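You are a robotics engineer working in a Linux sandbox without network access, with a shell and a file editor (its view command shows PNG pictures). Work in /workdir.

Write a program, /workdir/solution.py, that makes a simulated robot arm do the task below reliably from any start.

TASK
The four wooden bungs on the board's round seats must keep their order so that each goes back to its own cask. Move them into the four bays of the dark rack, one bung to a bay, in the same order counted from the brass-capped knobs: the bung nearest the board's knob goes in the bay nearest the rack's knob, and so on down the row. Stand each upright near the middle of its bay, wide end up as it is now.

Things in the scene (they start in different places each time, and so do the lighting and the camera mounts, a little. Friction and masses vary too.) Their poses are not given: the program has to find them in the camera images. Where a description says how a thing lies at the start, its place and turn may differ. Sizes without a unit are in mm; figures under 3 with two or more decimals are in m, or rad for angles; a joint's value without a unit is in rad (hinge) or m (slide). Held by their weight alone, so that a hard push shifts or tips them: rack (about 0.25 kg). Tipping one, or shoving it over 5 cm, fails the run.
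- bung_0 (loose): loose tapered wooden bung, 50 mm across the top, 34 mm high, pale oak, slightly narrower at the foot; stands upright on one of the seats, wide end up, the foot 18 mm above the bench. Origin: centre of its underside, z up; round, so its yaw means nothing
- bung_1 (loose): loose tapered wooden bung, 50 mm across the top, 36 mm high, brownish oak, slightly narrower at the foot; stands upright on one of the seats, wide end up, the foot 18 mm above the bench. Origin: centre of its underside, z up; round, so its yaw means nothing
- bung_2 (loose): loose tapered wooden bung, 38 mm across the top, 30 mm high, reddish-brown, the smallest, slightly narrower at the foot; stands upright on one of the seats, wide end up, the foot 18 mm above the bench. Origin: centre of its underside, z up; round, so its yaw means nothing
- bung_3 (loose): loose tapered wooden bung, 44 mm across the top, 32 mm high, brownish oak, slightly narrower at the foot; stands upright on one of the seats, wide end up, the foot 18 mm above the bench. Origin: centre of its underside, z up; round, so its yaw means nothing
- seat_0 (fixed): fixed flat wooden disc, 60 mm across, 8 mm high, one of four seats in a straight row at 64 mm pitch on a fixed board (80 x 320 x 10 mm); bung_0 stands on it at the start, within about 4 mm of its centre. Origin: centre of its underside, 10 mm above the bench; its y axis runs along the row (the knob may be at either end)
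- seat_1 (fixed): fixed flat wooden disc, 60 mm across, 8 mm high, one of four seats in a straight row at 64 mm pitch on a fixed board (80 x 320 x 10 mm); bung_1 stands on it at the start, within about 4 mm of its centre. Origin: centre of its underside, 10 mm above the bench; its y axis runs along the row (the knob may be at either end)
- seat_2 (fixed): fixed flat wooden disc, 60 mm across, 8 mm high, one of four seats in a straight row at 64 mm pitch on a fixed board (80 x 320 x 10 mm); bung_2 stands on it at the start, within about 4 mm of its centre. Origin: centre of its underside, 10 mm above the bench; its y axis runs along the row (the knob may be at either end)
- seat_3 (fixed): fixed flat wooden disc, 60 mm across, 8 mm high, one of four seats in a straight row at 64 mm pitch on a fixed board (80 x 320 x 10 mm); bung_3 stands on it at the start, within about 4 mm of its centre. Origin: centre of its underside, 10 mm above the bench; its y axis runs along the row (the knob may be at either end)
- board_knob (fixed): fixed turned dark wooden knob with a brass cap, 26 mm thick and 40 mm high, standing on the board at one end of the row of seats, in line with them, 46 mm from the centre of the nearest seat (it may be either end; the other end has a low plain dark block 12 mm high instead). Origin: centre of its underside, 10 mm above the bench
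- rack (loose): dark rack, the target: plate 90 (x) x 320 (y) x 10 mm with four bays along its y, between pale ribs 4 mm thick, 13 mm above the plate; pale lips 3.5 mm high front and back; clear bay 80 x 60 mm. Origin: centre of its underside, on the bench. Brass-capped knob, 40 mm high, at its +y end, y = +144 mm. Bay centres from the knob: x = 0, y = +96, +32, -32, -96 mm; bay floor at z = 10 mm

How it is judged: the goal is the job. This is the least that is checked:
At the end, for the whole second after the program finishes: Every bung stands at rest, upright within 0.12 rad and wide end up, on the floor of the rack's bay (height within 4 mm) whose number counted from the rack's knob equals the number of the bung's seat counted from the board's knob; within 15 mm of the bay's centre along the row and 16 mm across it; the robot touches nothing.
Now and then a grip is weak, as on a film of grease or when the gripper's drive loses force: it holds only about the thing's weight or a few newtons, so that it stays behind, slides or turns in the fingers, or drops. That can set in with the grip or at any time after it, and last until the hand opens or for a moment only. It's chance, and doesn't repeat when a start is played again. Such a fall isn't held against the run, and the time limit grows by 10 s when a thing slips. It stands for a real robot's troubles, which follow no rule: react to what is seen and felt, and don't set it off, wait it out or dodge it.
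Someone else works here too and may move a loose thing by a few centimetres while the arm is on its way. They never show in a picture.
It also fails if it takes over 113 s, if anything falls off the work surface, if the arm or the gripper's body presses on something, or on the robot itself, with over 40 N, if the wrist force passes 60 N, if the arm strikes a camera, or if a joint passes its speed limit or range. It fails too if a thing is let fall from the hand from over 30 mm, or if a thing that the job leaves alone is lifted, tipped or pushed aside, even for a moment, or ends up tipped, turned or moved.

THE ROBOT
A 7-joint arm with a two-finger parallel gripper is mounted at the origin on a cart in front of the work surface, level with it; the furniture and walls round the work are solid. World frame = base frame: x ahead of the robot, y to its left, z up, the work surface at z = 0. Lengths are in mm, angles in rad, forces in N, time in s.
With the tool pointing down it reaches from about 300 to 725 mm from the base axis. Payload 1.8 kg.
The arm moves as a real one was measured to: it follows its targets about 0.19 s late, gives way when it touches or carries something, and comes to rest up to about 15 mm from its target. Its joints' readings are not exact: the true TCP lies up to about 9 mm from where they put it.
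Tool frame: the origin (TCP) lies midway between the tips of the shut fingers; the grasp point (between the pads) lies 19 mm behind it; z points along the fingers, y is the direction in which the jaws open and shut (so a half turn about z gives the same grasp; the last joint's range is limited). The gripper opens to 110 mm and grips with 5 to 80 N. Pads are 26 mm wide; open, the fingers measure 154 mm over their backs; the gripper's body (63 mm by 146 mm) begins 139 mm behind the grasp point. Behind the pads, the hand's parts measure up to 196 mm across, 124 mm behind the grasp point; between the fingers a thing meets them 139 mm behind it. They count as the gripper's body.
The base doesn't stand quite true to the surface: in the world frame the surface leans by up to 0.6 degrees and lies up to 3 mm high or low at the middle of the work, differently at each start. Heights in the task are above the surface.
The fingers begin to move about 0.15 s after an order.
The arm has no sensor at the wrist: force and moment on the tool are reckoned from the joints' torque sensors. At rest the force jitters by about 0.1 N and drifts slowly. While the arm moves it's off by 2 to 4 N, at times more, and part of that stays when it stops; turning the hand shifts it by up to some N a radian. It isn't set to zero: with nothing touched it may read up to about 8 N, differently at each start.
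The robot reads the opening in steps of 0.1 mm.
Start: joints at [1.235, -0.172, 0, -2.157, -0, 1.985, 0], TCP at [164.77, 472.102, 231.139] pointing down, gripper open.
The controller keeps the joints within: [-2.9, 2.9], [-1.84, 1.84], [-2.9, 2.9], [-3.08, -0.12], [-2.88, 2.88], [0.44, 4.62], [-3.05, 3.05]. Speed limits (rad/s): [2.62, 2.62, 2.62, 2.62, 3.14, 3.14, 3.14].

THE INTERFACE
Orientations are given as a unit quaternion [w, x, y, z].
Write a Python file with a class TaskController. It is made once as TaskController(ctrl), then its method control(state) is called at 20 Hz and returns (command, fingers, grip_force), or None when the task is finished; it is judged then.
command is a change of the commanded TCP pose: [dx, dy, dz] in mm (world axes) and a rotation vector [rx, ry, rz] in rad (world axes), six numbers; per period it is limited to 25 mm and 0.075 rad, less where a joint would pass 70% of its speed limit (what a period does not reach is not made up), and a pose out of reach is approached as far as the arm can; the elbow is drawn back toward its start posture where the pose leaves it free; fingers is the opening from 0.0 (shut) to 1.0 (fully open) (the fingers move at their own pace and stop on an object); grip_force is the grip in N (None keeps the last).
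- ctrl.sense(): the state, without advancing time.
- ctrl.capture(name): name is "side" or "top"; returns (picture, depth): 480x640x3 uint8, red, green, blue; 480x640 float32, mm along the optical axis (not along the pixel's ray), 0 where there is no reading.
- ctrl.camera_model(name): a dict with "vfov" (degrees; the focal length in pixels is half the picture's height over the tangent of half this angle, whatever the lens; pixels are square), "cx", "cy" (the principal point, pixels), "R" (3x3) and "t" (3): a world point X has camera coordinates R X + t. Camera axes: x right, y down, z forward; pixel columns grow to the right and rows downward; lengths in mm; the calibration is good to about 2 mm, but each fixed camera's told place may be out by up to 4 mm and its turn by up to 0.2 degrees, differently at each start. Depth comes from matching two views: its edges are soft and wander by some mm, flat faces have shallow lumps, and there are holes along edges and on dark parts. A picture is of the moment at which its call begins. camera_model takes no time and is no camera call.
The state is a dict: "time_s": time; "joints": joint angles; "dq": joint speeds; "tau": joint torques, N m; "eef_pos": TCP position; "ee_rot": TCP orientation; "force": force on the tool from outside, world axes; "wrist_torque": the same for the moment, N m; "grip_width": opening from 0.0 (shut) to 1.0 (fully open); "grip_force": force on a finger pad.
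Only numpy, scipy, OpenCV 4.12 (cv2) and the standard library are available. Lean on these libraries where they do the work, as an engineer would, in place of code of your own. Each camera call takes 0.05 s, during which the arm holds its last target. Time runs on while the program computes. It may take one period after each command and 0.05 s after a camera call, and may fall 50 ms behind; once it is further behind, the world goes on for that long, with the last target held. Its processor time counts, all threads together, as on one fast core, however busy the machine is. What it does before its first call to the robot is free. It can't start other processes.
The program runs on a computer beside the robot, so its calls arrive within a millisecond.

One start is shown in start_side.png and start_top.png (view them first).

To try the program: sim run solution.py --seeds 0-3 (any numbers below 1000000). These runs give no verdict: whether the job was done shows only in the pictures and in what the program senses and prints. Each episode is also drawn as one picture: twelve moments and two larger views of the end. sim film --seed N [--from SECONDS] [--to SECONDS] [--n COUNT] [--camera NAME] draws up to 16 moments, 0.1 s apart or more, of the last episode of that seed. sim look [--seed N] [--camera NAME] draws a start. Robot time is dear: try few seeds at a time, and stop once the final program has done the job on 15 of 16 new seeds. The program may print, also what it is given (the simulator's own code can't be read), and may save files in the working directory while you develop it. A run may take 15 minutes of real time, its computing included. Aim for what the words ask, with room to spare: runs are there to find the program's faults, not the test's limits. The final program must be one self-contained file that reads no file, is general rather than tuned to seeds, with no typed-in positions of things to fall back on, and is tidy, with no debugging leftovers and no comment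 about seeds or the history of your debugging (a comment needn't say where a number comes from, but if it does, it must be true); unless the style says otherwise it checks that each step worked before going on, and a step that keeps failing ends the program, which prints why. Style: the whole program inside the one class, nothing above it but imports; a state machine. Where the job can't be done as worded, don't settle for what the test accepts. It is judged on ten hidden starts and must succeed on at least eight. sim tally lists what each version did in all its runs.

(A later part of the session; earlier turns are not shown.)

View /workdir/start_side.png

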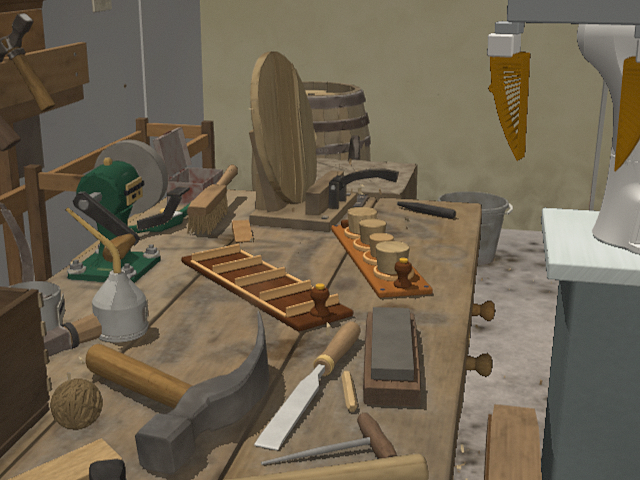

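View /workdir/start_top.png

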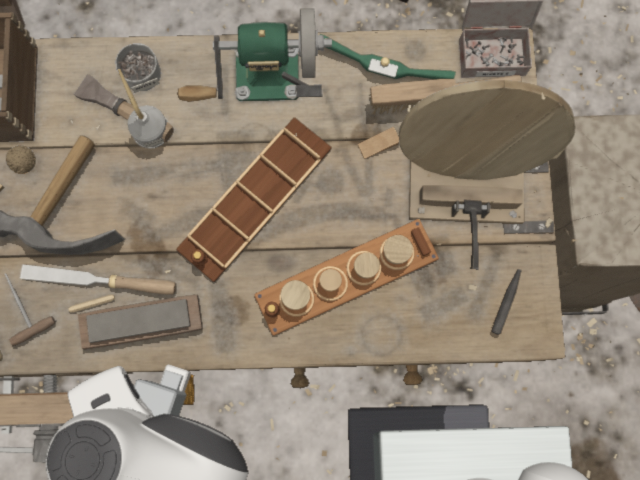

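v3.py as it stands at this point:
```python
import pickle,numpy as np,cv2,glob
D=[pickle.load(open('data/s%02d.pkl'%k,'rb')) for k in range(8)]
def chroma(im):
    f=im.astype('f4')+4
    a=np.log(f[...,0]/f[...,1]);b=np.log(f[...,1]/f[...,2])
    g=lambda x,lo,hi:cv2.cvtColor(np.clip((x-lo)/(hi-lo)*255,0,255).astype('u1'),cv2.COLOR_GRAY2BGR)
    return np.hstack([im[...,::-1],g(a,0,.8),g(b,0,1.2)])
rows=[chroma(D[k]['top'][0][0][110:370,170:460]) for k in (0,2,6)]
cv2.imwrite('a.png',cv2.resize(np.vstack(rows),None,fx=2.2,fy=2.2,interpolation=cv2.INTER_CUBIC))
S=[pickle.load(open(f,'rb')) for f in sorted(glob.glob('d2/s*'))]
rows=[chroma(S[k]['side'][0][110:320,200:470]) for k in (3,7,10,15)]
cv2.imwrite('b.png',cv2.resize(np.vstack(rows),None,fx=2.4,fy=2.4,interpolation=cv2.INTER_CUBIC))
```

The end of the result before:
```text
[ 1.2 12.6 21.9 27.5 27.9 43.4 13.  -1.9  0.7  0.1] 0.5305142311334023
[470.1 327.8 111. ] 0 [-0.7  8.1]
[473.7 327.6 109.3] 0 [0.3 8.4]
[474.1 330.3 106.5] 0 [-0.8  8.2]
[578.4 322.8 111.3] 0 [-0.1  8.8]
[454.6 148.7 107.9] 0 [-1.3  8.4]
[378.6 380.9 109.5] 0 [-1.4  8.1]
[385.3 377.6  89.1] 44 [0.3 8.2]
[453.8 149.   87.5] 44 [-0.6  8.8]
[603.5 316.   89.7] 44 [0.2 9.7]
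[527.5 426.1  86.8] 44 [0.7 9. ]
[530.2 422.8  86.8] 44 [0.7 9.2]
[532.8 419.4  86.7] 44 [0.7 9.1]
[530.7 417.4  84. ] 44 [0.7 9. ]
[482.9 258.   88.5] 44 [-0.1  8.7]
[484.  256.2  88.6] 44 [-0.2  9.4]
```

```bash
cd /workdir; cat > solution.py <<'E'
import cv2
import numpy as np
from scipy import ndimage, optimize
from scipy.spatial.transform import Rotation


class TaskController:
    """Moves the bungs from the board to the rack, keeping their order from the knobs.

    A state machine. Each state is a generator that yields once per control period
    and returns the name of the next state:

        survey -> calibrate -> look -> approach -> grip -> carry -> lower -> release
                                ^                                               |
                                +-----------------------------------------------+

    A step whose check fails goes back to "look", which ends in "done" once it sees
    every bung in its bay. Lengths are in mm. Places are in the bench frame: x and y
    as the top camera sees them, z above the bench. Flat poses are (x, y, turn), with
    the knob towards +y.
    """

    PERIOD = 0.05
    MAX_TRIES = 6                       # for each bung, and for each sighting
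    REACH = (280.0, 740.0)

    # The things.
    ROW = (96.0, 32.0, -32.0, -96.0)    # seats and bays, counted from the knob
    SEAT_TOP = 18.0
    BAY_FLOOR = 10.0
    BUNG_HEIGHTS = (30.0, 36.0)
    TAPER = 3.0                         # radius at the top less radius at the foot

    # The hand.
    STROKE = 110.0
    GRIP_FORCE = 30.0
    PAD_HALF_WIDTH = 13.0
    FINGER_PROFILE = ((0, 1.5), (20, 12.5), (40, 22), (60, 28), (80, 33))   # from tip, thickness
    GRIP_DEPTH = 24.0                   # finger tips below the top of a bung
    TRAVEL_HEIGHT = 85.0
    ARM_LAG = (0.0, 0.05, 0.15, 0.23, 0.25, 0.17, 0.1, 0.05)   # weights of past targets

    # Maps of the bench, indexed [y, x].
    CELL = 2.0
    MAP_ORIGIN = np.array([0.0, -760.0])
    MAP_SHAPE = (760, 400)

    def __init__(self, ctrl):
        self.ctrl = ctrl
        self.now = ctrl.sense()
        self.cameras = {name: self._camera(name) for name in ("top", "side")}

        self.bench = np.zeros(3)        # height of the bench in the world: a x + b y + c
        self.clutter = None             # height map of everything that is left alone
        self.board = None
        self.rack = None
        self.bungs = []                 # counted from the board's knob
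        self.bung = None                # the one being moved
        self.side_before = None         # side view at the last look

        self.home = np.array(self.now["eef_pos"], float)
        self.hand_error = np.zeros(3)   # where the TCP is seen less where it is reported
        self.target = (self.home.copy(), self._hand_rotation())
        self.sent = self.target
        self.past = [self.target] * len(self.ARM_LAG)
        self.trim = np.zeros(6)
        self.trim_axes = np.ones(6)
        self.opening = self.STROKE

        self.states = {"survey": self._survey, "calibrate": self._calibrate, "look": self._look,
                       "approach": self._approach, "grip": self._grip, "carry": self._carry,
                       "lower": self._lower, "release": self._release}
        self.state = "survey"
        self.steps = self.states[self.state]()

    def control(self, state):
        self.now = state
        while self.state in self.states:
            try:
                next(self.steps)
                return self._servo(), float(self.opening / self.STROKE), self.GRIP_FORCE
            except StopIteration as end:
                self.state = end.value
                if self.state in self.states:
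                    self.steps = self.states[self.state]()
        return None

    # ------------------------------------------------------------------ states

    def _survey(self):
        """Find the bench, the rack, the board and the order of the bungs."""
        for _ in range(self.MAX_TRIES):
            picture, points = self._capture_top()
            self._fit_bench(points)
            heights = self._height_map(points)
            if self._find_rack_and_board(picture, heights) and self._find_row(picture, heights):
                if self._align_side_camera():
                    return "calibrate"
            yield from self._wait(0.2)
        return self._give_up("cannot find the rack and the board with its four bungs")

    def _calibrate(self):
        """Lean the hand so that both cameras see the fingers, and measure its error."""
        middle = (self.rack[:2] + self.board[:2]) / 2
        bearing = np.arctan2(middle[1], middle[0])
        across = np.array([np.sin(bearing), -np.cos(bearing), 0.0])
        self.opening = 30.0
        for attempt in range(self.MAX_TRIES):
            lean = Rotation.from_rotvec(across * (0.7 + 0.03 * attempt))
            yield from self._move([*middle, 120.0 + 10 * attempt],
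                                  lean * self._downward(bearing - np.pi / 2))
            yield from self._settle(3.0, 0.8)
            if self._sight_fingers():
                return "look"
        return self._give_up("cannot see the fingers in both cameras")

    def _look(self):
        """Clear the view, find everything again and choose the next bung."""
        yield from self._move(self._to_bench(self.home), self._downward_near(self.rack[2]))
        yield from self._wait(0.25)
        for _ in range(self.MAX_TRIES):
            picture, points = self._capture_top()
            if (self._track_rack("top", picture)
                    and self._track_bungs(picture, self._height_map(points))):
                break
            yield from self._wait(0.4)
        else:
            return self._give_up("lost sight of the rack or of a bung")
        waiting = [bung for bung in self.bungs if not self._in_its_bay(bung)]
        if not waiting:
            print("All four bungs stand in their bays.")
            return "done"
        self.bung = min(waiting, key=lambda bung: (self._bay_is_blocked(bung), self._on_seat(bung)))
        self.bung["tries"] += 1
        if self.bung["tries"] > self.MAX_TRIES:
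            return self._give_up(f"bung {self.bung['number']} keeps failing")
        self.side_before = self._redness(self._capture("side")[0])
        return "approach"

    def _approach(self):
        """Bring the open fingers down on either side of the bung."""
        bung = self.bung
        if np.linalg.norm(bung["xy"]) > self.REACH[1]:
            return self._give_up(f"bung {bung['number']} is out of reach")
        tips = bung["foot"] + bung["height"] - self.GRIP_DEPTH
        turn, self.opening = self._plan_jaws(bung["xy"], tips, self.board[2], (14.0, 7.0))
        rotation = self._downward_near(turn, bung["xy"])
        yield from self._move([*bung["xy"], self.TRAVEL_HEIGHT], rotation)
        yield from self._settle(2.0, 1.0)
        if self._bung_has_moved():
            return self._retry("was moved")
        touched = yield from self._descend(tips, 45.0, 8.0)
        if touched:
            yield from self._rise()
            return self._retry("could not be reached: the fingers met something")
        yield from self._settle(1.2, 1.2)
        return "grip"

    def _grip(self):
        """Close on the bung and check its width."""
        bung = self.bung
        self.trim_axes[:] = 0.0
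        while self.opening > 2 * bung["radius"] - 12:
            self.opening -= 4.0
            yield
        self.opening = 0.0
        yield from self._wait(0.45)
        bung["width"] = self._width()
        bung["hang"] = self._tcp()[2] - bung["foot"]
        bung["seated"] = False
        if abs(bung["width"] - 2 * bung["radius"]) > 6.0:
            self._report("is not between the pads")
            return "release"
        return "carry"

    def _carry(self):
        """Lift the bung just over what is in the way and take it above its bay."""
        bung = self.bung
        self.trim_axes[:] = 1.0
        for _ in range(self.MAX_TRIES):
            start, bay = self._tcp()[:2], self._bay(bung)
            tips = self._highest_between(start, bay) + 14.0 + bung["hang"]
            turn, _ = self._plan_jaws(bay, self.BAY_FLOOR + bung["hang"], self.rack[2], (7.0,))
            if tips > self._tcp()[2] + 3.0:
                yield from self._move([*start, tips], stop=self._dropped)
                yield from self._wait(0.15)
            yield from self._move([*bay, tips], self._downward_near(turn, bay), 200.0, self._dropped)
            if not self._dropped():
                yield from self._settle(2.0, 1.0)
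            if self._dropped():
                self._report("slipped out of the fingers")
                bung["xy"] = self._tcp()[:2]
                return "release"
            seen = self._track_rack("side", self._capture("side")[0])
            if seen and np.linalg.norm(self._bay(bung) - bay) < 3.0:
                break
        else:
            self._report("is set down where the rack was last seen")
        return "lower"

    def _lower(self):
        """Lower the bung until it touches, and check that this was the bay's floor."""
        bung = self.bung
        floor = self.BAY_FLOOR + bung["hang"]
        touched = yield from self._descend(floor + 16.0, 45.0, 7.0)
        if not touched:
            yield from self._settle(1.2, 1.2)
            touched = yield from self._descend(floor - 6.0, 20.0, 4.5)
        bung["xy"] = self._tcp()[:2]
        bung["seated"] = touched and not self._dropped() and self._tcp()[2] < floor + 6.0
        if not bung["seated"]:
            self._report("did not meet the bay's floor where expected")
        return "release"

    def _release(self):
        """Open the fingers a little and draw them straight up."""
        self.trim_axes[:] = 0.0
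        if self._width() < 2 * self.bung["radius"] - 15.0:
            self.opening = self._width()
        else:
            self.opening = max(self._width(), 2 * self.bung["radius"]) + 14.0
        yield from self._wait(0.4)
        yield from self._rise()
        return "look"

    def _report(self, trouble):
        print(f"{self.now['time_s']:.1f} s: bung {self.bung['number']} {trouble}")

    def _retry(self, trouble):
        self._report(trouble)
        return "look"

    @staticmethod
    def _give_up(reason):
        print(f"Stopping: {reason}.")
        return "failed"

    # ------------------------------------------------------------------ motion

    def _servo(self):
        """This period's command: the target, trimmed by the integral of the tracking error."""
        places = np.array([place for place, _ in self.past])
        turns = Rotation.concatenate([rotation for _, rotation in self.past])
        turn_errors = (turns * self._hand_rotation().inv()).as_rotvec()
        error = self.ARM_LAG @ np.hstack([places - self.now["eef_pos"], turn_errors])
        step = np.repeat([3.0, 0.01], 3)
        self.trim += 0.2 * self.trim_axes * np.clip(error, -step, step)
        self.trim = np.clip(self.trim, -8 * step, 8 * step)
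        self.past = [self.target] + self.past[:-1]

        place = self.target[0] + self.trim[:3]
        rotation = Rotation.from_rotvec(self.trim[3:]) * self.target[1]
        command = np.r_[place - self.sent[0], (rotation * self.sent[1].inv()).as_rotvec()]
        self.sent = (place, rotation)
        return command

    def _move(self, place, rotation=None, speed=400.0, stop=None):
        """Take the target smoothly along a straight line; speed is the peak, in mm/s."""
        start, facing = self.target
        line = self._to_world(place) - start
        turn = np.zeros(3) if rotation is None else (rotation * facing.inv()).as_rotvec()
        length = np.linalg.norm(line)
        duration = max(1.5 * length / speed, 1.5 * np.linalg.norm(turn) / 1.1, np.sqrt(length / 130))
        for s in np.linspace(0, 1, int(duration / self.PERIOD) + 2)[1:]:
            if stop and stop():
                return
            s = s * s * (3 - 2 * s)
            self.target = (start + s * line, Rotation.from_rotvec(s * turn) * facing)
            yield

    def _descend(self, height, speed, force):
        """Go straight down to a height; True if a push from below ends it first."""
        bottom = self._to_world([*self._tcp()[:2], height])[2]
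        unloaded = self.now["force"][2]
        pushes = 0
        for _ in range(int((self.target[0][2] - bottom) / speed / self.PERIOD) + 8):
            place, rotation = self.target
            self.target = (np.r_[place[:2], max(bottom, place[2] - speed * self.PERIOD)], rotation)
            yield
            pushes = pushes + 1 if self.now["force"][2] - unloaded > force else 0
            if pushes == 2:
                self.target = (np.r_[place[:2], self.now["eef_pos"][2]], rotation)
                return True
        return False

    def _rise(self):
        self.trim_axes[:] = 1.0
        x, y, z = self._to_bench(self.target[0])
        yield from self._move([x, y, max(z, self.TRAVEL_HEIGHT)])
        yield from self._wait(0.1)

    def _settle(self, tolerance, timeout):
        """Wait until the hand rests at its target, or as near as friction lets it."""
        for _ in range(int(timeout / self.PERIOD)):
            before = np.array(self.now["eef_pos"])
            yield
            place = self.now["eef_pos"]
            if np.linalg.norm(place - self.target[0]) < tolerance and np.linalg.norm(place - before) < 0.4:
                return

    def _wait(self, seconds):
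        for _ in range(round(seconds / self.PERIOD)):
            yield

    def _hand_rotation(self):
        return Rotation.from_quat(self.now["ee_rot"], scalar_first=True)

    @staticmethod
    def _downward(jaw_angle):
        return Rotation.from_euler("xz", [np.pi, jaw_angle + np.pi / 2])

    def _downward_near(self, jaw_angle, xy=None):
        """Of the two equal grasps, the nearer one that suits the last joint's range."""
        x, y = self.home[:2] if xy is None else xy
        neutral = self._downward(np.arctan2(y, x) - np.pi / 2)
        choices = [self._downward(jaw_angle + half) for half in (0, np.pi)]
        choices = [r for r in choices if (r * neutral.inv()).magnitude() < 2.3]
        return min(choices, key=lambda r: (r * self.target[1].inv()).magnitude())

    def _bench_level(self, place):
        return np.array([0.0, 0.0, self.bench @ [place[0], place[1], 1.0]])

    def _to_world(self, place):
        return place + self._bench_level(place) - self.hand_error

    def _to_bench(self, place):
        return place + self.hand_error - self._bench_level(place)

    def _tcp(self):
        return self._to_bench(np.array(self.now["eef_pos"]))

    def _width(self):
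        return self.now["grip_width"] * self.STROKE

    def _dropped(self):
        return self._width() < self.bung["width"] - 10.0

    # ---------------------------------------------------------------- planning

    def _bay(self, bung):
        return self._placed(self.rack, [0.0, self.ROW[bung["number"]]])

    def _in_its_bay(self, bung):
        across, along = self._local(self.rack, bung["xy"]) - [0.0, self.ROW[bung["number"]]]
        return bung["seated"] and abs(across) < 8.0 and abs(along) < 7.5

    def _on_seat(self, bung):
        seat = self._placed(self.board, [0.0, self.ROW[bung["number"]]])
        return np.linalg.norm(bung["xy"] - seat) < 12.0

    def _bay_is_blocked(self, bung):
        return any(np.linalg.norm(other["xy"] - self._bay(bung)) < other["radius"] + bung["radius"] + 2
                   for other in self.bungs if other is not bung)

    def _obstacles(self):
        """Height map of everything but the bung being moved."""
        others = [self._bung_part(bung) for bung in self.bungs if bung is not self.bung]
        return np.maximum(self.clutter, self._part_heights(self._furniture() + others))

    def _highest_between(self, start, end):
        corridor = np.zeros(self.MAP_SHAPE, np.uint8)
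        ends = [tuple(int(v) for v in np.rint(self._cell(xy))) for xy in (start, end)]
        cv2.line(corridor, *ends, 1, int(2 * (self.bung["radius"] + 20.0) / self.CELL))
        return float(self._obstacles()[corridor > 0].max())

    def _plan_jaws(self, xy, tips, preferred, gaps):
        """Jaw direction and opening that keep the hand clear of the things around xy."""
        obstacles = self._obstacles()
        radius = self.bung["radius"]
        rise, thickness = np.transpose(self.FINGER_PROFILE)
        options = []
        for gap in gaps:
            fingers = [(side * (radius + gap + out), x, np.interp(out - 2, thickness, rise))
                       for side in (-1, 1) for out in range(2 - int(gap), 34, 2) for x in range(-16, 17, 4)]
            body = [(y, x, 135.0) for y in range(-100, 101, 10) for x in range(-40, 41, 10)]
            underside = np.array(fingers + body)
            for swing in np.radians(np.arange(-90, 90, 10)):
                below = self._sample(obstacles, self._placed([*xy, preferred + swing], underside[:, :2]))
                overlap = max(0.0, np.max(below + 2.0 - tips - underside[:, 2]))
                options.append((overlap + 0.5 * abs(swing) - 0.05 * gap, preferred + swing, gap))
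        _, angle, gap = min(options)
        return angle, 2 * (radius + gap)

    # ------------------------------------------------------------------- models
    # A part is a convex solid: (corner points, redness from 0 for the bench to 1).

    @staticmethod
    def _placed(pose, xy):
        c, s = np.cos(pose[2]), np.sin(pose[2])
        return np.asarray(xy) @ [[c, s], [-s, c]] + pose[:2]

    @staticmethod
    def _local(pose, xy):
        c, s = np.cos(pose[2]), np.sin(pose[2])
        return (np.asarray(xy) - pose[:2]) @ [[c, -s], [s, c]]

    def _box(self, pose, x, y, half_x, half_y, low, high):
        xy = self._placed(pose, np.array([[1, 1], [1, -1], [-1, -1], [-1, 1]]) * [half_x, half_y] + [x, y])
        return np.c_[np.tile(xy, (2, 1)), np.repeat([low, high], 4)]

    @staticmethod
    def _circle(count):
        angles = np.linspace(0, 2 * np.pi, count, endpoint=False)
        return np.c_[np.cos(angles), np.sin(angles)]

    def _drum(self, xy, radius, low, high, taper=0.0):
        ring = self._circle(16)
        return np.c_[np.vstack([ring * (radius - taper), ring * radius]) + xy, np.repeat([low, high], 16)]

    def _rack_parts(self, pose):
        return ([(self._box(pose, 0, 0, 45, 160, 0, 10), 1.0)]
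                + [(self._box(pose, x, 0, 2.5, 130, 10, 13.5), 0.2) for x in (-42.5, 42.5)]
                + [(self._box(pose, 0, y, 42, 2, 10, 23), 0.2) for y in range(-128, 129, 64)]
                + [(self._drum(self._placed(pose, [0, 144]), 12, 10, 46), 1.0)])

    def _board_parts(self, pose):
        return ([(self._box(pose, 0, 0, 40, 160, 0, 10), 0.75)]
                + [(self._drum(self._placed(pose, [0, y]), 30, 10, self.SEAT_TOP), 0.4) for y in self.ROW]
                + [(self._box(pose, 0, -142, 24, 7, 10, 22), 1.0),
                   (self._drum(self._placed(pose, [0, 142]), 12, 10, 46), 1.0)])

    def _bung_part(self, bung, xy=None):
        return self._drum(bung["xy"] if xy is None else xy, bung["radius"], bung["foot"],
                          bung["foot"] + bung["height"], self.TAPER), 0.05

    def _furniture(self):
        return self._board_parts(self.board) + self._rack_parts(self.rack)

    def _finger_parts(self):
        tcp, rotation = self._tcp(), self._hand_rotation()
        shape = np.array([(x, self._width() / 2 + y, -rise) for rise, thickness in self.FINGER_PROFILE
                          for x in (-self.PAD_HALF_WIDTH, self.PAD_HALF_WIDTH) for y in (0, thickness)])
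        return [(tcp + rotation.apply(shape * [1, side, 1]), 1.0) for side in (-1, 1)]

    def _riding_on(self, pose, xy):
        """Where a point goes when the rack moves to this pose; only its load goes along."""
        local = self._local(self.rack, xy)
        return self._placed(pose, local) if np.all(np.abs(local) < [40, 130]) else xy

    def _scene(self, rack):
        """All parts, with the rack at this pose."""
        parts = self._board_parts(self.board) + self._rack_parts(rack)
        for bung in self.bungs:
            if bung is self.bung and self.state == "carry":
                tcp = self._tcp()
                parts.append(self._bung_part({**bung, "xy": tcp[:2], "foot": tcp[2] - bung["hang"]}))
            else:
                parts.append(self._bung_part(bung, self._riding_on(rack, bung["xy"])))
        return parts

    # --------------------------------------------------------- cameras and maps

    def _camera(self, name):
        model = self.ctrl.camera_model(name)
        return {"R": np.array(model["R"]), "t": np.array(model["t"]),
                "centre": np.array([model["cx"], model["cy"]]),
                "focal": 240 / np.tan(np.radians(model["vfov"]) / 2)}

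    def _capture(self, name):
        picture, depth = self.ctrl.capture(name)
        self.now = self.ctrl.sense()
        return picture.astype(np.float32), depth

    def _capture_top(self):
        """Mean of three top views: the picture, and the world points that have a depth."""
        pictures, depths = zip(*(self._capture("top") for _ in range(3)))
        counts = np.count_nonzero(depths, axis=0)
        v, u = np.nonzero(counts)
        depth = np.sum(depths, axis=0)[v, u] / counts[v, u]
        camera = self.cameras["top"]
        rays = np.c_[(np.c_[u, v] - camera["centre"]) / camera["focal"], np.ones(len(u))]
        return np.mean(pictures, axis=0), (rays * depth[:, None] - camera["t"]) @ camera["R"]

    def _project(self, name, points):
        camera = self.cameras[name]
        world = np.array(points, float)
        world[..., 2] += world[..., :2] @ self.bench[:2] + self.bench[2]
        seen = world @ camera["R"].T + camera["t"]
        return seen[..., :2] / seen[..., 2:] * camera["focal"] + camera["centre"]

    def _pixels_per_mm(self, name, point):
        return (self._project(name, point + np.eye(3)) - self._project(name, point)).T

    def _flatten(self, name, image, xy, height):
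        """The image at the places xy (rows x columns x 2) of a level plane."""
        pixels = self._project(name, np.dstack([xy, np.full(xy.shape[:2], height)]))
        return cv2.remap(image, pixels.astype(np.float32), None, cv2.INTER_LINEAR,
                         borderMode=cv2.BORDER_REPLICATE)

    @staticmethod
    def _redness(picture):
        """High on the rack and the board, low on pale wood, the same in light and shadow."""
        return np.log((picture[..., 0] + 4) / (picture[..., 1] + 4))

    @staticmethod
    def _finger_pixels(picture):
        orange = np.log((picture[..., 1] + 4) / (picture[..., 2] + 4)) > 1.25
        return cv2.medianBlur(orange.astype(np.uint8), 3)

    def _cell(self, xy):
        return (np.asarray(xy) - self.MAP_ORIGIN) / self.CELL

    def _map_places(self, every=1):
        rows, columns = np.mgrid[:self.MAP_SHAPE[0]:every, :self.MAP_SHAPE[1]:every]
        return np.dstack([columns, rows]) * self.CELL + self.MAP_ORIGIN

    def _sample(self, grid, xy):
        return ndimage.map_coordinates(grid, self._cell(xy).reshape(-1, 2).T[::-1], order=1)

    def _height_map(self, points):
        heights = points[:, 2] - points[:, :2] @ self.bench[:2] - self.bench[2]
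        columns, rows = np.rint(self._cell(points[:, :2])).astype(int).T
        keep = (heights > -20) & (rows >= 0) & (rows < self.MAP_SHAPE[0])
        keep &= (columns >= 0) & (columns < self.MAP_SHAPE[1])
        cells = np.ravel_multi_index((rows[keep], columns[keep]), self.MAP_SHAPE)
        total, count = (
            cv2.GaussianBlur(np.bincount(cells, weights, np.prod(self.MAP_SHAPE))
                             .reshape(self.MAP_SHAPE).astype(np.float32), (0, 0), 1.2)
            for weights in (heights[keep], None))
        return total / np.maximum(count, 1e-3)

    def _part_heights(self, parts):
        heights = np.zeros(self.MAP_SHAPE, np.float32)
        for corners, _ in sorted(parts, key=lambda part: part[0][:, 2].max()):
            outline = cv2.convexHull(np.rint(self._cell(corners[:, :2])).astype(np.int32))
            cv2.fillConvexPoly(heights, outline, float(corners[:, 2].max()))
        return heights

    # ---------------------------------------------- matching models to pictures

    def _window(self, name, parts, margin):
        """Left, top, width and height of the pixels around some parts."""
        pixels = self._project(name, np.vstack([corners for corners, _ in parts]))
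        low = np.floor(pixels.min(axis=0)).astype(int) - margin
        return (*low, *(np.ceil(pixels.max(axis=0)).astype(int) + margin - low))

    @staticmethod
    def _crop(image, window, margin=0):
        left, top, width, height = (int(v) for v in window)
        centre = (left + (width - 1) / 2, top + (height - 1) / 2)
        return cv2.getRectSubPix(image.astype(np.float32), (width + 2 * margin, height + 2 * margin), centre)

    def _paint(self, name, parts, window):
        """How the parts look to a camera: those on the bench first, then from far to near."""
        camera, fine = self.cameras[name], 4
        eye = -camera["t"] @ camera["R"]
        canvas = np.zeros((window[3] * fine, window[2] * fine), np.uint8)
        for corners, shade in sorted(parts, key=lambda part: (
                part[0][:, 2].max() > 20, part[0][:, 2].min() > 0,
                -np.linalg.norm(part[0].mean(axis=0) - eye))):
            pixels = (self._project(name, corners) - window[:2] + 0.5) * fine - 0.5
            outline = cv2.convexHull(np.rint(pixels * 16).astype(np.int32))
            cv2.fillConvexPoly(canvas, outline, int(255 * shade), shift=4)
        small = cv2.resize(canvas, None, fx=1 / fine, fy=1 / fine, interpolation=cv2.INTER_AREA)
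        return cv2.GaussianBlur(small.astype(np.float32) / 255, (0, 0), 0.7)

    def _around(self, name, parts, window, margin):
        """Mask of the parts' pixels and a margin around them."""
        inside = self._paint(name, [(corners, 1.0) for corners, _ in parts], window) > 0.5
        return cv2.dilate(inside.astype(np.uint8), np.ones((2 * margin + 1,) * 2, np.uint8))

    def _best_shift(self, image, model, mask, window, reach):
        """Correlation and shift (pixels) at which a painted model best matches the image."""
        scores = cv2.matchTemplate(self._crop(image, window, reach), model, cv2.TM_CCOEFF_NORMED, mask=mask)
        scores = np.nan_to_num(scores, posinf=0.0, neginf=0.0)
        _, best, _, (u, v) = cv2.minMaxLoc(scores[1:-1, 1:-1])
        offsets = [(a - c) / (2 * min(a - 2 * b + c, -1e-6))
                   for a, b, c in (scores[v + 1, u:u + 3], scores[v:v + 3, u + 1])]
        return best, np.array([u, v]) + 1 - reach + np.clip(offsets, -0.5, 0.5)

    def _fit_pose(self, name, redness, visible, pose, parts_at, scene_at):
        """Refine a flat pose so that its painting matches the image; gives (correlation, pose)."""
        window = self._window(name, parts_at(pose), 8)
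        mask = (self._around(name, parts_at(pose), window, 5) > 0) & (self._crop(visible, window) > 0.5)
        seen = cv2.GaussianBlur(self._crop(redness, window), (0, 0), 0.6)[mask]
        seen = (seen - seen.mean()) / seen.std()
        unit = np.array([1.0, 1.0, 0.01])

        def misfit(change):
            painted = self._paint(name, scene_at(pose + change * unit), window)[mask]
            return (painted - painted.mean()) / painted.std() - seen

        def slopes(change):
            return np.transpose([(misfit(change + d) - misfit(change - d)) / 2 for d in np.eye(3)])

        fit = optimize.least_squares(misfit, np.zeros(3), slopes, loss="soft_l1", f_scale=0.5,
                                     x_scale=4.0, ftol=3e-3, max_nfev=7)
        return 1 - np.mean(fit.fun ** 2) / 2, pose + fit.x * unit

    # --------------------------------------------------------------- perception

    def _fit_bench(self, points):
        points = points[::20]
        distance = np.linalg.norm(points[:, :2], axis=1)
        points = points[(distance > self.REACH[0]) & (distance < self.REACH[1]) & (np.abs(points[:, 2]) < 20)]
        terms = np.c_[points[:, :2], np.ones(len(points))]
        self.bench = optimize.least_squares(lambda plane: terms @ plane - points[:, 2], np.zeros(3),
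                                            loss="cauchy", f_scale=2.5, x_scale=[0.01, 0.01, 1]).x

    def _find_planks(self, redness):
        """Rough poses of the two reddest plank-shaped things within reach."""
        places = self._map_places(2)
        flat = self._flatten("top", redness, places, self.BAY_FLOOR)
        distance = np.linalg.norm(places, axis=2)
        in_reach = (distance > self.REACH[0]) & (distance < self.REACH[1])
        offsets = np.dstack(np.meshgrid(*[np.arange(-46, 47) * 2 * self.CELL] * 2))
        turns = np.radians(np.arange(0, 180, 4))
        scores = []
        for turn in turns:
            local = np.abs(self._local([0, 0, turn], offsets))
            inside = np.all(local < [41, 160], axis=2)
            border = np.all(local < [55, 174], axis=2) & ~inside
            kernel = (inside / inside.sum() - border / border.sum()).astype(np.float32)
            scores.append(cv2.filter2D(flat, -1, kernel) * in_reach)
        scores = np.array(scores)
        poses = []
        for _ in range(2):
            turn, row, column = np.unravel_index(scores.argmax(), scores.shape)
            poses.append(np.r_[places[row, column], turns[turn]])
            scores[:, np.all(np.abs(self._local(poses[-1], places)) < [70, 250], axis=2)] = 0
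        return poses

    def _knob_first(self, pose, picture):
        """The pose turned so that +y is the end with the brass cap; None if that is unclear."""
        brightness = []
        for end in (143.0, -143.0):
            places = self._placed(pose, np.dstack(np.meshgrid(np.arange(-10.0, 11), end + np.arange(-10.0, 11))))
            patch = self._flatten("top", picture, places, 48.0) + 4
            brass = np.log(patch[..., 1] ** 2 / (patch[..., 0] * patch[..., 2]))
            brightness.append(cv2.blur(brass, (7, 7)).max())
        self.dbg = brightness
        if abs(brightness[0] - brightness[1]) < 0.1:
            return None
        return pose + [0, 0, np.pi * (brightness[1] > brightness[0])]

    def _find_rack_and_board(self, picture, heights):
        redness = self._redness(picture)
        everywhere = np.ones_like(redness)
        planks = self._find_planks(redness)
        fits = [self._fit_pose("top", redness, everywhere, pose, self._rack_parts, self._rack_parts)
                for pose in planks]
        which = int(fits[1][0] > fits[0][0])

        def loaded_board(pose):
            return self._board_parts(pose)[:-2] + [
                (self._drum(self._placed(pose, [0, y]), 22, self.SEAT_TOP, 50, self.TAPER), 0.05) for y in self.ROW]

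        match, board = self._fit_pose("top", redness, everywhere, planks[1 - which], loaded_board, loaded_board)
        self.rack = self._knob_first(fits[which][1], picture)
        self.board = self._knob_first(board, picture)
        if self.rack is None or self.board is None or min(match, fits[which][0]) < 0.6:
            return False
        covered = cv2.dilate(self._part_heights(self._furniture()), np.ones((13, 13), np.uint8)) > 0
        self.clutter = np.where(covered | (heights < 7.0), 0.0, heights).astype(np.float32)
        return True

    def _measure_bung(self, picture, heights, xy):
        """Centre, radius and height of the top face near xy, and how sharp its rim is."""
        span = np.arange(-45.0, 46)
        ring = self._circle(48)
        for _ in range(2):
            top = np.median(self._sample(heights, xy + np.vstack([ring * 4, ring * 8])))
            patch = np.log(self._flatten("top", picture, xy + np.dstack(np.meshgrid(span, span)), top) + 4)
            pale = cv2.GaussianBlur(2 * patch[..., 1] - 1.5 * patch[..., 0], (0, 0), 0.8)
            grid = np.mgrid[-8:9, -8:9, 17:28].reshape(3, -1).T
            rim = grid[:, None, :2] + grid[:, None, 2:] * ring + 45
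            inner, outer = (cv2.remap(pale, (rim + side * 1.5 * ring).astype(np.float32), None, cv2.INTER_LINEAR)
                            for side in (-1, 1))
            sharpness = np.tanh((inner - outer) / 0.1).mean(axis=1)
            weights = np.maximum(sharpness - 0.9 * sharpness.max(), 1e-9)
            x, y, radius = weights @ grid / weights.sum()
            xy = xy + [x, y]
        return xy, radius, top, sharpness.max()

    def _find_row(self, picture, heights):
        self.bungs = []
        for number, y in enumerate(self.ROW):
            xy, radius, top, sharpness = self._measure_bung(picture, heights, self._placed(self.board, [0, y]))
            if top < self.SEAT_TOP + 18 or sharpness < 0.3:
                return False
            self.bungs.append({"number": number, "xy": xy, "radius": radius, "foot": self.SEAT_TOP,
                               "height": float(np.clip(top - self.SEAT_TOP, *self.BUNG_HEIGHTS)),
                               "seated": False, "tries": 0})
        return True

    def _align_side_camera(self):
        """Shift the side camera's model until it agrees with the top camera about the scene."""
        parts = self._scene(self.rack)
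        window = self._window("side", parts, 6)
        match, shift = self._best_shift(self._redness(self._capture("side")[0]), self._paint("side", parts, window),
                                        self._around("side", parts, window, 4), window, 12)
        if match > 0.6:
            self.cameras["side"]["centre"] += shift
        return match > 0.6

    def _sight_fingers(self):
        """Triangulate the hand's error from where both cameras see the fingers."""
        slopes, shifts = [], []
        for name in self.cameras:
            seen = self._finger_pixels(self._capture(name)[0])
            fingers = self._finger_parts()
            tips = [(corners[:16], shade) for corners, shade in fingers]
            window = self._window(name, tips, 6)
            match, shift = self._best_shift(seen, self._paint(name, fingers, window),
                                            self._around(name, tips, window, 4), window, 18)
            if match < 0.75:
                return False
            slopes.append(self._pixels_per_mm(name, self._tcp()))
            shifts.append(shift)
        slopes, shifts = np.vstack(slopes), np.concatenate(shifts)
        error = np.linalg.lstsq(slopes, shifts, rcond=None)[0]
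        if np.linalg.norm(slopes @ error - shifts) > 3.0:
            return False
        self.hand_error += error
        return True

    def _track_rack(self, name, picture):
        """Find the rack near its last pose; the side view only overrules that if it has moved."""
        visible = 1 - cv2.dilate(self._finger_pixels(picture), np.ones((5, 5), np.uint8))
        redness = self._redness(picture)
        redness = np.where(visible, redness, np.median(redness))
        slopes = self._pixels_per_mm(name, np.r_[self.rack[:2], self.BAY_FLOOR])[:, :2]
        guesses = []
        for swing in np.radians(np.arange(-16, 17, 4)):
            pose = self.rack + [0, 0, swing]
            parts = self._rack_parts(pose)
            window = self._window(name, parts, 6)
            match, shift = self._best_shift(redness, self._paint(name, self._scene(pose), window),
                                            self._around(name, parts, window, 3), window, 40)
            guesses.append((match, pose + np.r_[np.linalg.solve(slopes, shift), 0]))
        guess = max(guesses, key=lambda item: item[0])[1]
        match, pose = self._fit_pose(name, redness, visible, guess, self._rack_parts, self._scene)
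        if match < 0.6:
            return False
        ends = [[0, self.ROW[0]], [0, self.ROW[-1]]]
        if name == "top" or np.abs(self._placed(pose, ends) - self._placed(self.rack, ends)).max() > 4.0:
            for bung in self.bungs:
                bung["xy"] = self._riding_on(pose, bung["xy"])
            self.rack = pose
        return True

    def _track_bungs(self, picture, heights):
        """Find the four bungs wherever they are, and tell them apart by their last places."""
        known = self._part_heights(self._furniture())
        fixed = cv2.dilate(np.maximum(self.clutter, known * (known > 30)), np.ones((5, 5), np.uint8))
        lumps = cv2.GaussianBlur(np.clip(heights - np.maximum(fixed, known), 0, 45) * (heights < 95), (0, 0), 4)
        rows, columns = np.nonzero((lumps == ndimage.maximum_filter(lumps, 15)) & (lumps > 13))
        places = np.c_[columns, rows] * self.CELL + self.MAP_ORIGIN
        places = places[np.linalg.norm(places, axis=1) > self.REACH[0]]
        if len(places) < len(self.bungs):
            return False
        distances = np.array([np.linalg.norm(places - bung["xy"], axis=1) for bung in self.bungs])
        for row, column in zip(*optimize.linear_sum_assignment(np.sqrt(distances))):
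            bung = self.bungs[row]
            xy, radius, top, sharpness = self._measure_bung(picture, heights, places[column])
            bung["xy"] = xy
            support = float(self._sample(known, xy)[0])
            bung["foot"] = support if abs(top - bung["height"] - support) < 6.0 else top - bung["height"]
        return True

    def _bung_has_moved(self):
        """Whether the side view around the bung has changed since the last look."""
        picture = self._capture("side")[0]
        part = [self._bung_part(self.bung)]
        window = self._window("side", part, 6)
        fingers = cv2.dilate(self._finger_pixels(picture), np.ones((9, 9), np.uint8))
        mask = (self._around("side", part, window, 5) > 0) & (self._crop(fingers, window) < 0.5)
        change = cv2.GaussianBlur(self._crop(self._redness(picture) - self.side_before, window), (0, 0), 1.2)
        return np.count_nonzero(np.abs(change[mask]) > 0.13) > 60
E
cat > off.py <<'E'
import pickle,numpy as np,cv2,time,itertools,sys,glob
from solution import TaskController as T
cv2.setNumThreads(1)
np.set_printoptions(precision=2,suppress=True,linewidth=170)
class C:
    def __init__(s,d): s.d=d;s.it={n:itertools.cycle(d[n]) for n in('top','side')}
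    def sense(s):return s.d['st']
    def camera_model(s,n):return s.d[n+'_m']
    def capture(s,n):return next(s.it[n])
class D(T):
    def _fit_pose(s,*a):
        r=super()._fit_pose(*a);print('   fit',a[0],round(r[0],2),r[1]-a[3],r[1]);return r
    def _knob_first(s,*a):
        r=super()._knob_first(*a);print('   knob',np.array(s.dbg));return r
    def _measure_bung(s,*a):
        r=super()._measure_bung(*a);print('   bung',r[0]-a[2],np.array(r[1:]));return r
def draw(c,n,im,w):
    im=cv2.resize(im[w[1]:w[3],w[0]:w[2],::-1],None,fx=3,fy=3,interpolation=cv2.INTER_CUBIC)
    for P,_ in c._scene(c.rack):
        if n=='top' and len(P)==32:P=P[16:]
        cv2.polylines(im,[cv2.convexHull(np.rint((c._project(n,P)-w[:2]+.5)*3-.5).astype('i4'))],True,(255,255,0),1)
    return im
if __name__=='__main__':
  ims=[];sd=[]
  for k in range(8):
    d=pickle.load(open('data/s%02d.pkl'%k,'rb'));c=D(C(d));t=time.process_time();print(k)
    try:next(c._survey())
    except StopIteration as e:print(e.value,time.process_time()-t,c.bench*[100,100,1],c.cameras['side']['centre']-[d['side_m']['cx'],d['side_m']['cy']])
    t=time.process_time();p,P=c._capture_top();print(c._track_rack('top',p),c._track_bungs(p,c._height_map(P)),time.process_time()-t)
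    t=time.process_time();print(c._track_rack('side',c._capture('side')[0]),time.process_time()-t)
    ims.append(draw(c,'top',d['top'][0][0],(160,100,460,390)));sd.append(draw(c,'side',d['side'][0][0],(160,190,480,350)))
  cv2.imwrite('a.png',np.vstack([np.hstack(ims[i:i+2]) for i in (0,4)]));cv2.imwrite('b.png',np.vstack([np.hstack(sd[i:i+2]) for i in (0,2,4)]))
E
OMP_NUM_THREADS=1 python3 off.py
```

```text
0
   fit top 0.98 [ 1.86 -0.78  0.01] [445.86 291.22   0.78]
   fit top 0.54 [-1.06  0.3   0.02] [562.94 360.3    0.72]
   fit top 0.89 [ 2.56 -1.42  0.03] [566.56 358.58   0.72]
   knob [0.25 0.02]
   knob [0.01 0.25]
   bung [-2.69 -0.85] [24.51 53.41  0.97]
   bung [ 2.42 -0.36] [21.3  48.84  0.96]
   bung [-3.4   0.08] [18.27 47.37  0.97]
   bung [4.21 0.06] [24.26 46.88  0.97]
calibrate 0.385349035 [-0.17  0.77 -1.47] [-0.06 -1.88]
   fit top 0.98 [ 0.07 -0.03 -0.  ] [445.77 291.21   0.78]
   bung [-0.52  3.83] [24.51 53.41  0.97]
   bung [-3.82  0.25] [21.31 48.82  0.96]
   bung [-2.05  2.61] [18.27 47.43  0.97]
   bung [1.17 4.56] [24.25 46.86  0.97]
True True 0.20385807300000003
   fit side 0.81 [-0.    0.01 -0.  ] [445.72 290.45   0.77]
True 0.114644572
1
   fit top 0.98 [-0.95  1.4   0.02] [579.05 365.4    0.86]
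   fit top 0.53 [-0.67  0.07 -0.03] [423.33 216.07   0.74]
   fit top 0.91 [ 0.69 -0.59 -0.03] [424.69 215.41   0.73]
   knob [0.28 0.05]
   knob [0.28 0.04]
   bung [-0.27 -1.61] [24.54 51.6   0.91]
   bung [-0.86 -0.95] [18.26 49.34  0.98]
   bung [-1.49 -0.32] [24.39 56.28  0.97]
   bung [ 2.12 -1.52] [21.46 48.94  0.97]
calibrate 0.36237396199999994 [ 0.54  1.08 -2.42] [2.75 5.08]
   fit top 0.98 [0. 0. 0.] [578.99 365.47   0.86]
   bung [4.06 3.04] [24.54 51.61  0.91]
   bung [-1.61 -1.79] [18.27 49.36  0.98]
   bung [-3.34  1.34] [24.39 56.28  0.97]
   bung [-0.84  2.67] [21.45 48.93  0.97]
True True 0.19085156300000006
   fit side 0.9 [-0.11 -0.34 -0.  ] [578.55 366.26   0.85]
True 0.11743444000000003
2
   fit top 0.98 [-1.39 -0.64 -0.01] [510.61 275.36   0.68]
   fit top 0.5 [ 0.46  1.26 -0.03] [404.46 173.26   0.6 ]
   fit top 0.9 [ 0.82  1.9  -0.03] [404.82 173.9    0.59]
   knob [0.28 0.04]
   knob [0.27 0.07]
   bung [-0.25  2.78] [25.46 51.23  0.95]
   bung [-0.95  1.1 ] [18.35 47.76  0.98]
   bung [-0.15 -3.1 ] [21.38 48.13  0.96]
   bung [-0.83 -0.73] [24.52 50.98  0.94]
calibrate 0.3526438479999998 [ 0.59  1.25 -6.47] [-0.57  4.1 ]
   fit top 0.98 [ 0.05 -0.09 -0.  ] [510.68 275.41   0.68]
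   bung [0.79 0.2 ] [25.46 51.23  0.95]
   bung [-4.05  1.51] [18.35 47.76  0.98]
   bung [0.59 2.23] [21.4  48.11  0.96]
   bung [-0.24 -0.36] [24.52 50.97  0.94]
True True 0.199637096
   fit side 0.93 [-0.35  0.12 -0.01] [510.02 276.17   0.68]
True 0.12455542500000005
3
   fit top 0.98 [1.88 0.48 0.01] [393.88 228.48   0.71]
   fit top 0.54 [-0.58 -0.55  0.02] [499.42 303.45   0.79]
   fit top 0.91 [ 2.42 -2.07  0.02] [502.42 301.93   0.79]
   knob [0.26 0.  ]
   knob [0.05 0.27]
   bung [-3.85  0.15] [24.34 56.08  0.95]
   bung [0.46 0.01] [24.14 52.6   0.94]
   bung [-3.61 -0.42] [20.86 47.52  0.94]
   bung [1.15 0.54] [17.91 45.85  0.88]
calibrate 0.35072639100000025 [ 0.89  0.42 -2.7 ] [-0.22  1.25]
   fit top 0.98 [ 0. -0. -0.] [393.86 228.53   0.71]
   bung [-1.27  0.47] [24.34 56.08  0.95]
   bung [-2.41 -0.6 ] [24.14 52.6   0.94]
   bung [-1.91  0.05] [20.87 47.54  0.94]
   bung [-4.64 -1.94] [17.91 45.78  0.88]
True True 0.17518159499999975
   fit side 0.93 [-0.38 -0.16 -0.01] [392.99 228.13   0.7 ]
True 0.10024270299999971
4
   fit top 0.97 [ 1.19 -0.59  0.01] [561.19 299.41   0.71]
   fit top 0.48 [ 1.02  0.22 -0.  ] [369.02 248.22   0.42]
   fit top 0.87 [ 1.94  0.04 -0.  ] [369.94 248.04   0.42]
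   knob [0.4  0.06]
   knob [0.05 0.39]
   bung [-1.07 -0.39] [24.62 50.74  0.97]
   bung [3.13 1.43] [24.04 52.4   0.87]
   bung [-0.   -0.87] [18.2  48.43  0.98]
   bung [2.3  3.65] [21.34 50.19  0.88]
calibrate 0.3248879499999999 [-0.76  0.24  3.94] [-3.31  0.43]
   fit top 0.97 [0. 0. 0.] [561.2  299.42   0.71]
   bung [ 1.67 -2.15] [24.62 50.74  0.97]
   bung [1.99 0.2 ] [24.04 52.4   0.87]
   bung [-2.99 -1.55] [18.2  48.45  0.99]
   bung [-2.56 -0.5 ] [21.34 50.19  0.88]
True True 0.18024710200000005
   fit side 0.88 [-0.31 -0.33 -0.01] [560.47 299.16   0.71]
True 0.11548976100000008
5
   fit top 0.96 [ 0.63 -2.6  -0.02] [412.63 245.4    0.68]
   fit top 0.48 [-0.39  0.59  0.02] [555.61 352.59   0.44]
   fit top 0.88 [1.1  2.07 0.03] [557.1  354.07   0.45]
   knob [0.46 0.01]
   knob [0.45 0.06]
   bung [-2.41 -0.03] [17.72 44.11  0.79]
   bung [-0.56 -4.35] [21.32 50.4   0.9 ]
   bung [ 0.21 -0.02] [24.29 53.45  0.98]
   bung [-2.44  0.9 ] [24.46 50.81  0.97]
calibrate 0.35076545200000053 [-0.28  1.24 -3.44] [-0.14 -0.36]
   fit top 0.96 [ 0.02 -0.11 -0.  ] [412.57 245.35   0.68]
   bung [-1.17 -5.57] [17.73 44.1   0.79]
   bung [-1.41 -5.49] [21.32 50.4   0.9 ]
   bung [-2.72 -4.71] [24.29 53.41  0.98]
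   bung [-3.47  2.58] [24.46 50.82  0.97]
True True 0.20627469099999995
   fit side 0.93 [-0.   -0.09 -0.  ] [412.45 245.23   0.67]
True 0.11318012300000024
6
   fit top 0.97 [ 1.02 -1.55 -0.01] [585.02 350.45   0.76]
   fit top 0.51 [ 0.01  0.5  -0.01] [452.01 260.5    0.55]
   fit top 0.89 [ 2.96 -1.84 -0.02] [454.96 258.16   0.54]
   knob [0.38 0.03]
   knob [0.06 0.39]
   bung [ 0.21 -1.91] [24.45 53.52  0.95]
   bung [-3.61  0.27] [20.54 49.94  0.81]
   bung [-1.84  2.69] [24.23 55.03  0.87]
   bung [0.22 1.65] [17.72 46.74  0.78]
calibrate 0.331373975 [0.6  0.57 0.47] [0.83 2.44]
   fit top 0.97 [ 0.02 -0.01 -0.  ] [585.09 350.48   0.76]
   bung [-3.61 -0.17] [24.45 53.52  0.95]
   bung [-4.23 -1.02] [20.54 49.91  0.81]
   bung [-7.31 -1.67] [24.23 55.05  0.87]
   bung [-6.03  0.22] [17.73 46.71  0.78]
True True 0.19148541299999966
   fit side 0.91 [-0.27 -0.   -0.01] [584.65 351.15   0.75]
True 0.1187388080000007
7
   fit top 0.98 [ 0.04 -1.21 -0.02] [436.04 242.79   0.88]
   fit top 0.54 [-2.31  0.91 -0.  ] [537.69 332.91   0.77]
   fit top 0.9 [-0.84  1.26 -0.  ] [539.16 333.26   0.77]
   knob [0.43 0.03]
   knob [0.02 0.38]
   bung [-2.59 -2.18] [24.45 53.75  0.98]
   bung [-1.38 -2.53] [24.35 52.12  0.99]
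   bung [-0.56  0.19] [21.27 49.42  0.97]
   bung [0.49 2.11] [18.34 45.67  0.94]
calibrate 0.3403742000000003 [ 0.71  1.21 -3.73] [0.65 0.69]
   fit top 0.98 [0.16 0.02 0.  ] [436.05 242.89   0.89]
   bung [-2.75  0.01] [24.45 53.73  0.98]
   bung [ 0.02 -0.29] [24.36 52.12  0.99]
   bung [2.37 0.46] [21.27 49.42  0.97]
   bung [-4.97 -1.5 ] [18.3  45.6   0.93]
True True 0.1918609120000001
   fit side 0.85 [-0.28 -0.68 -0.01] [435.93 241.29   0.88]
True 0.10912910600000014
```

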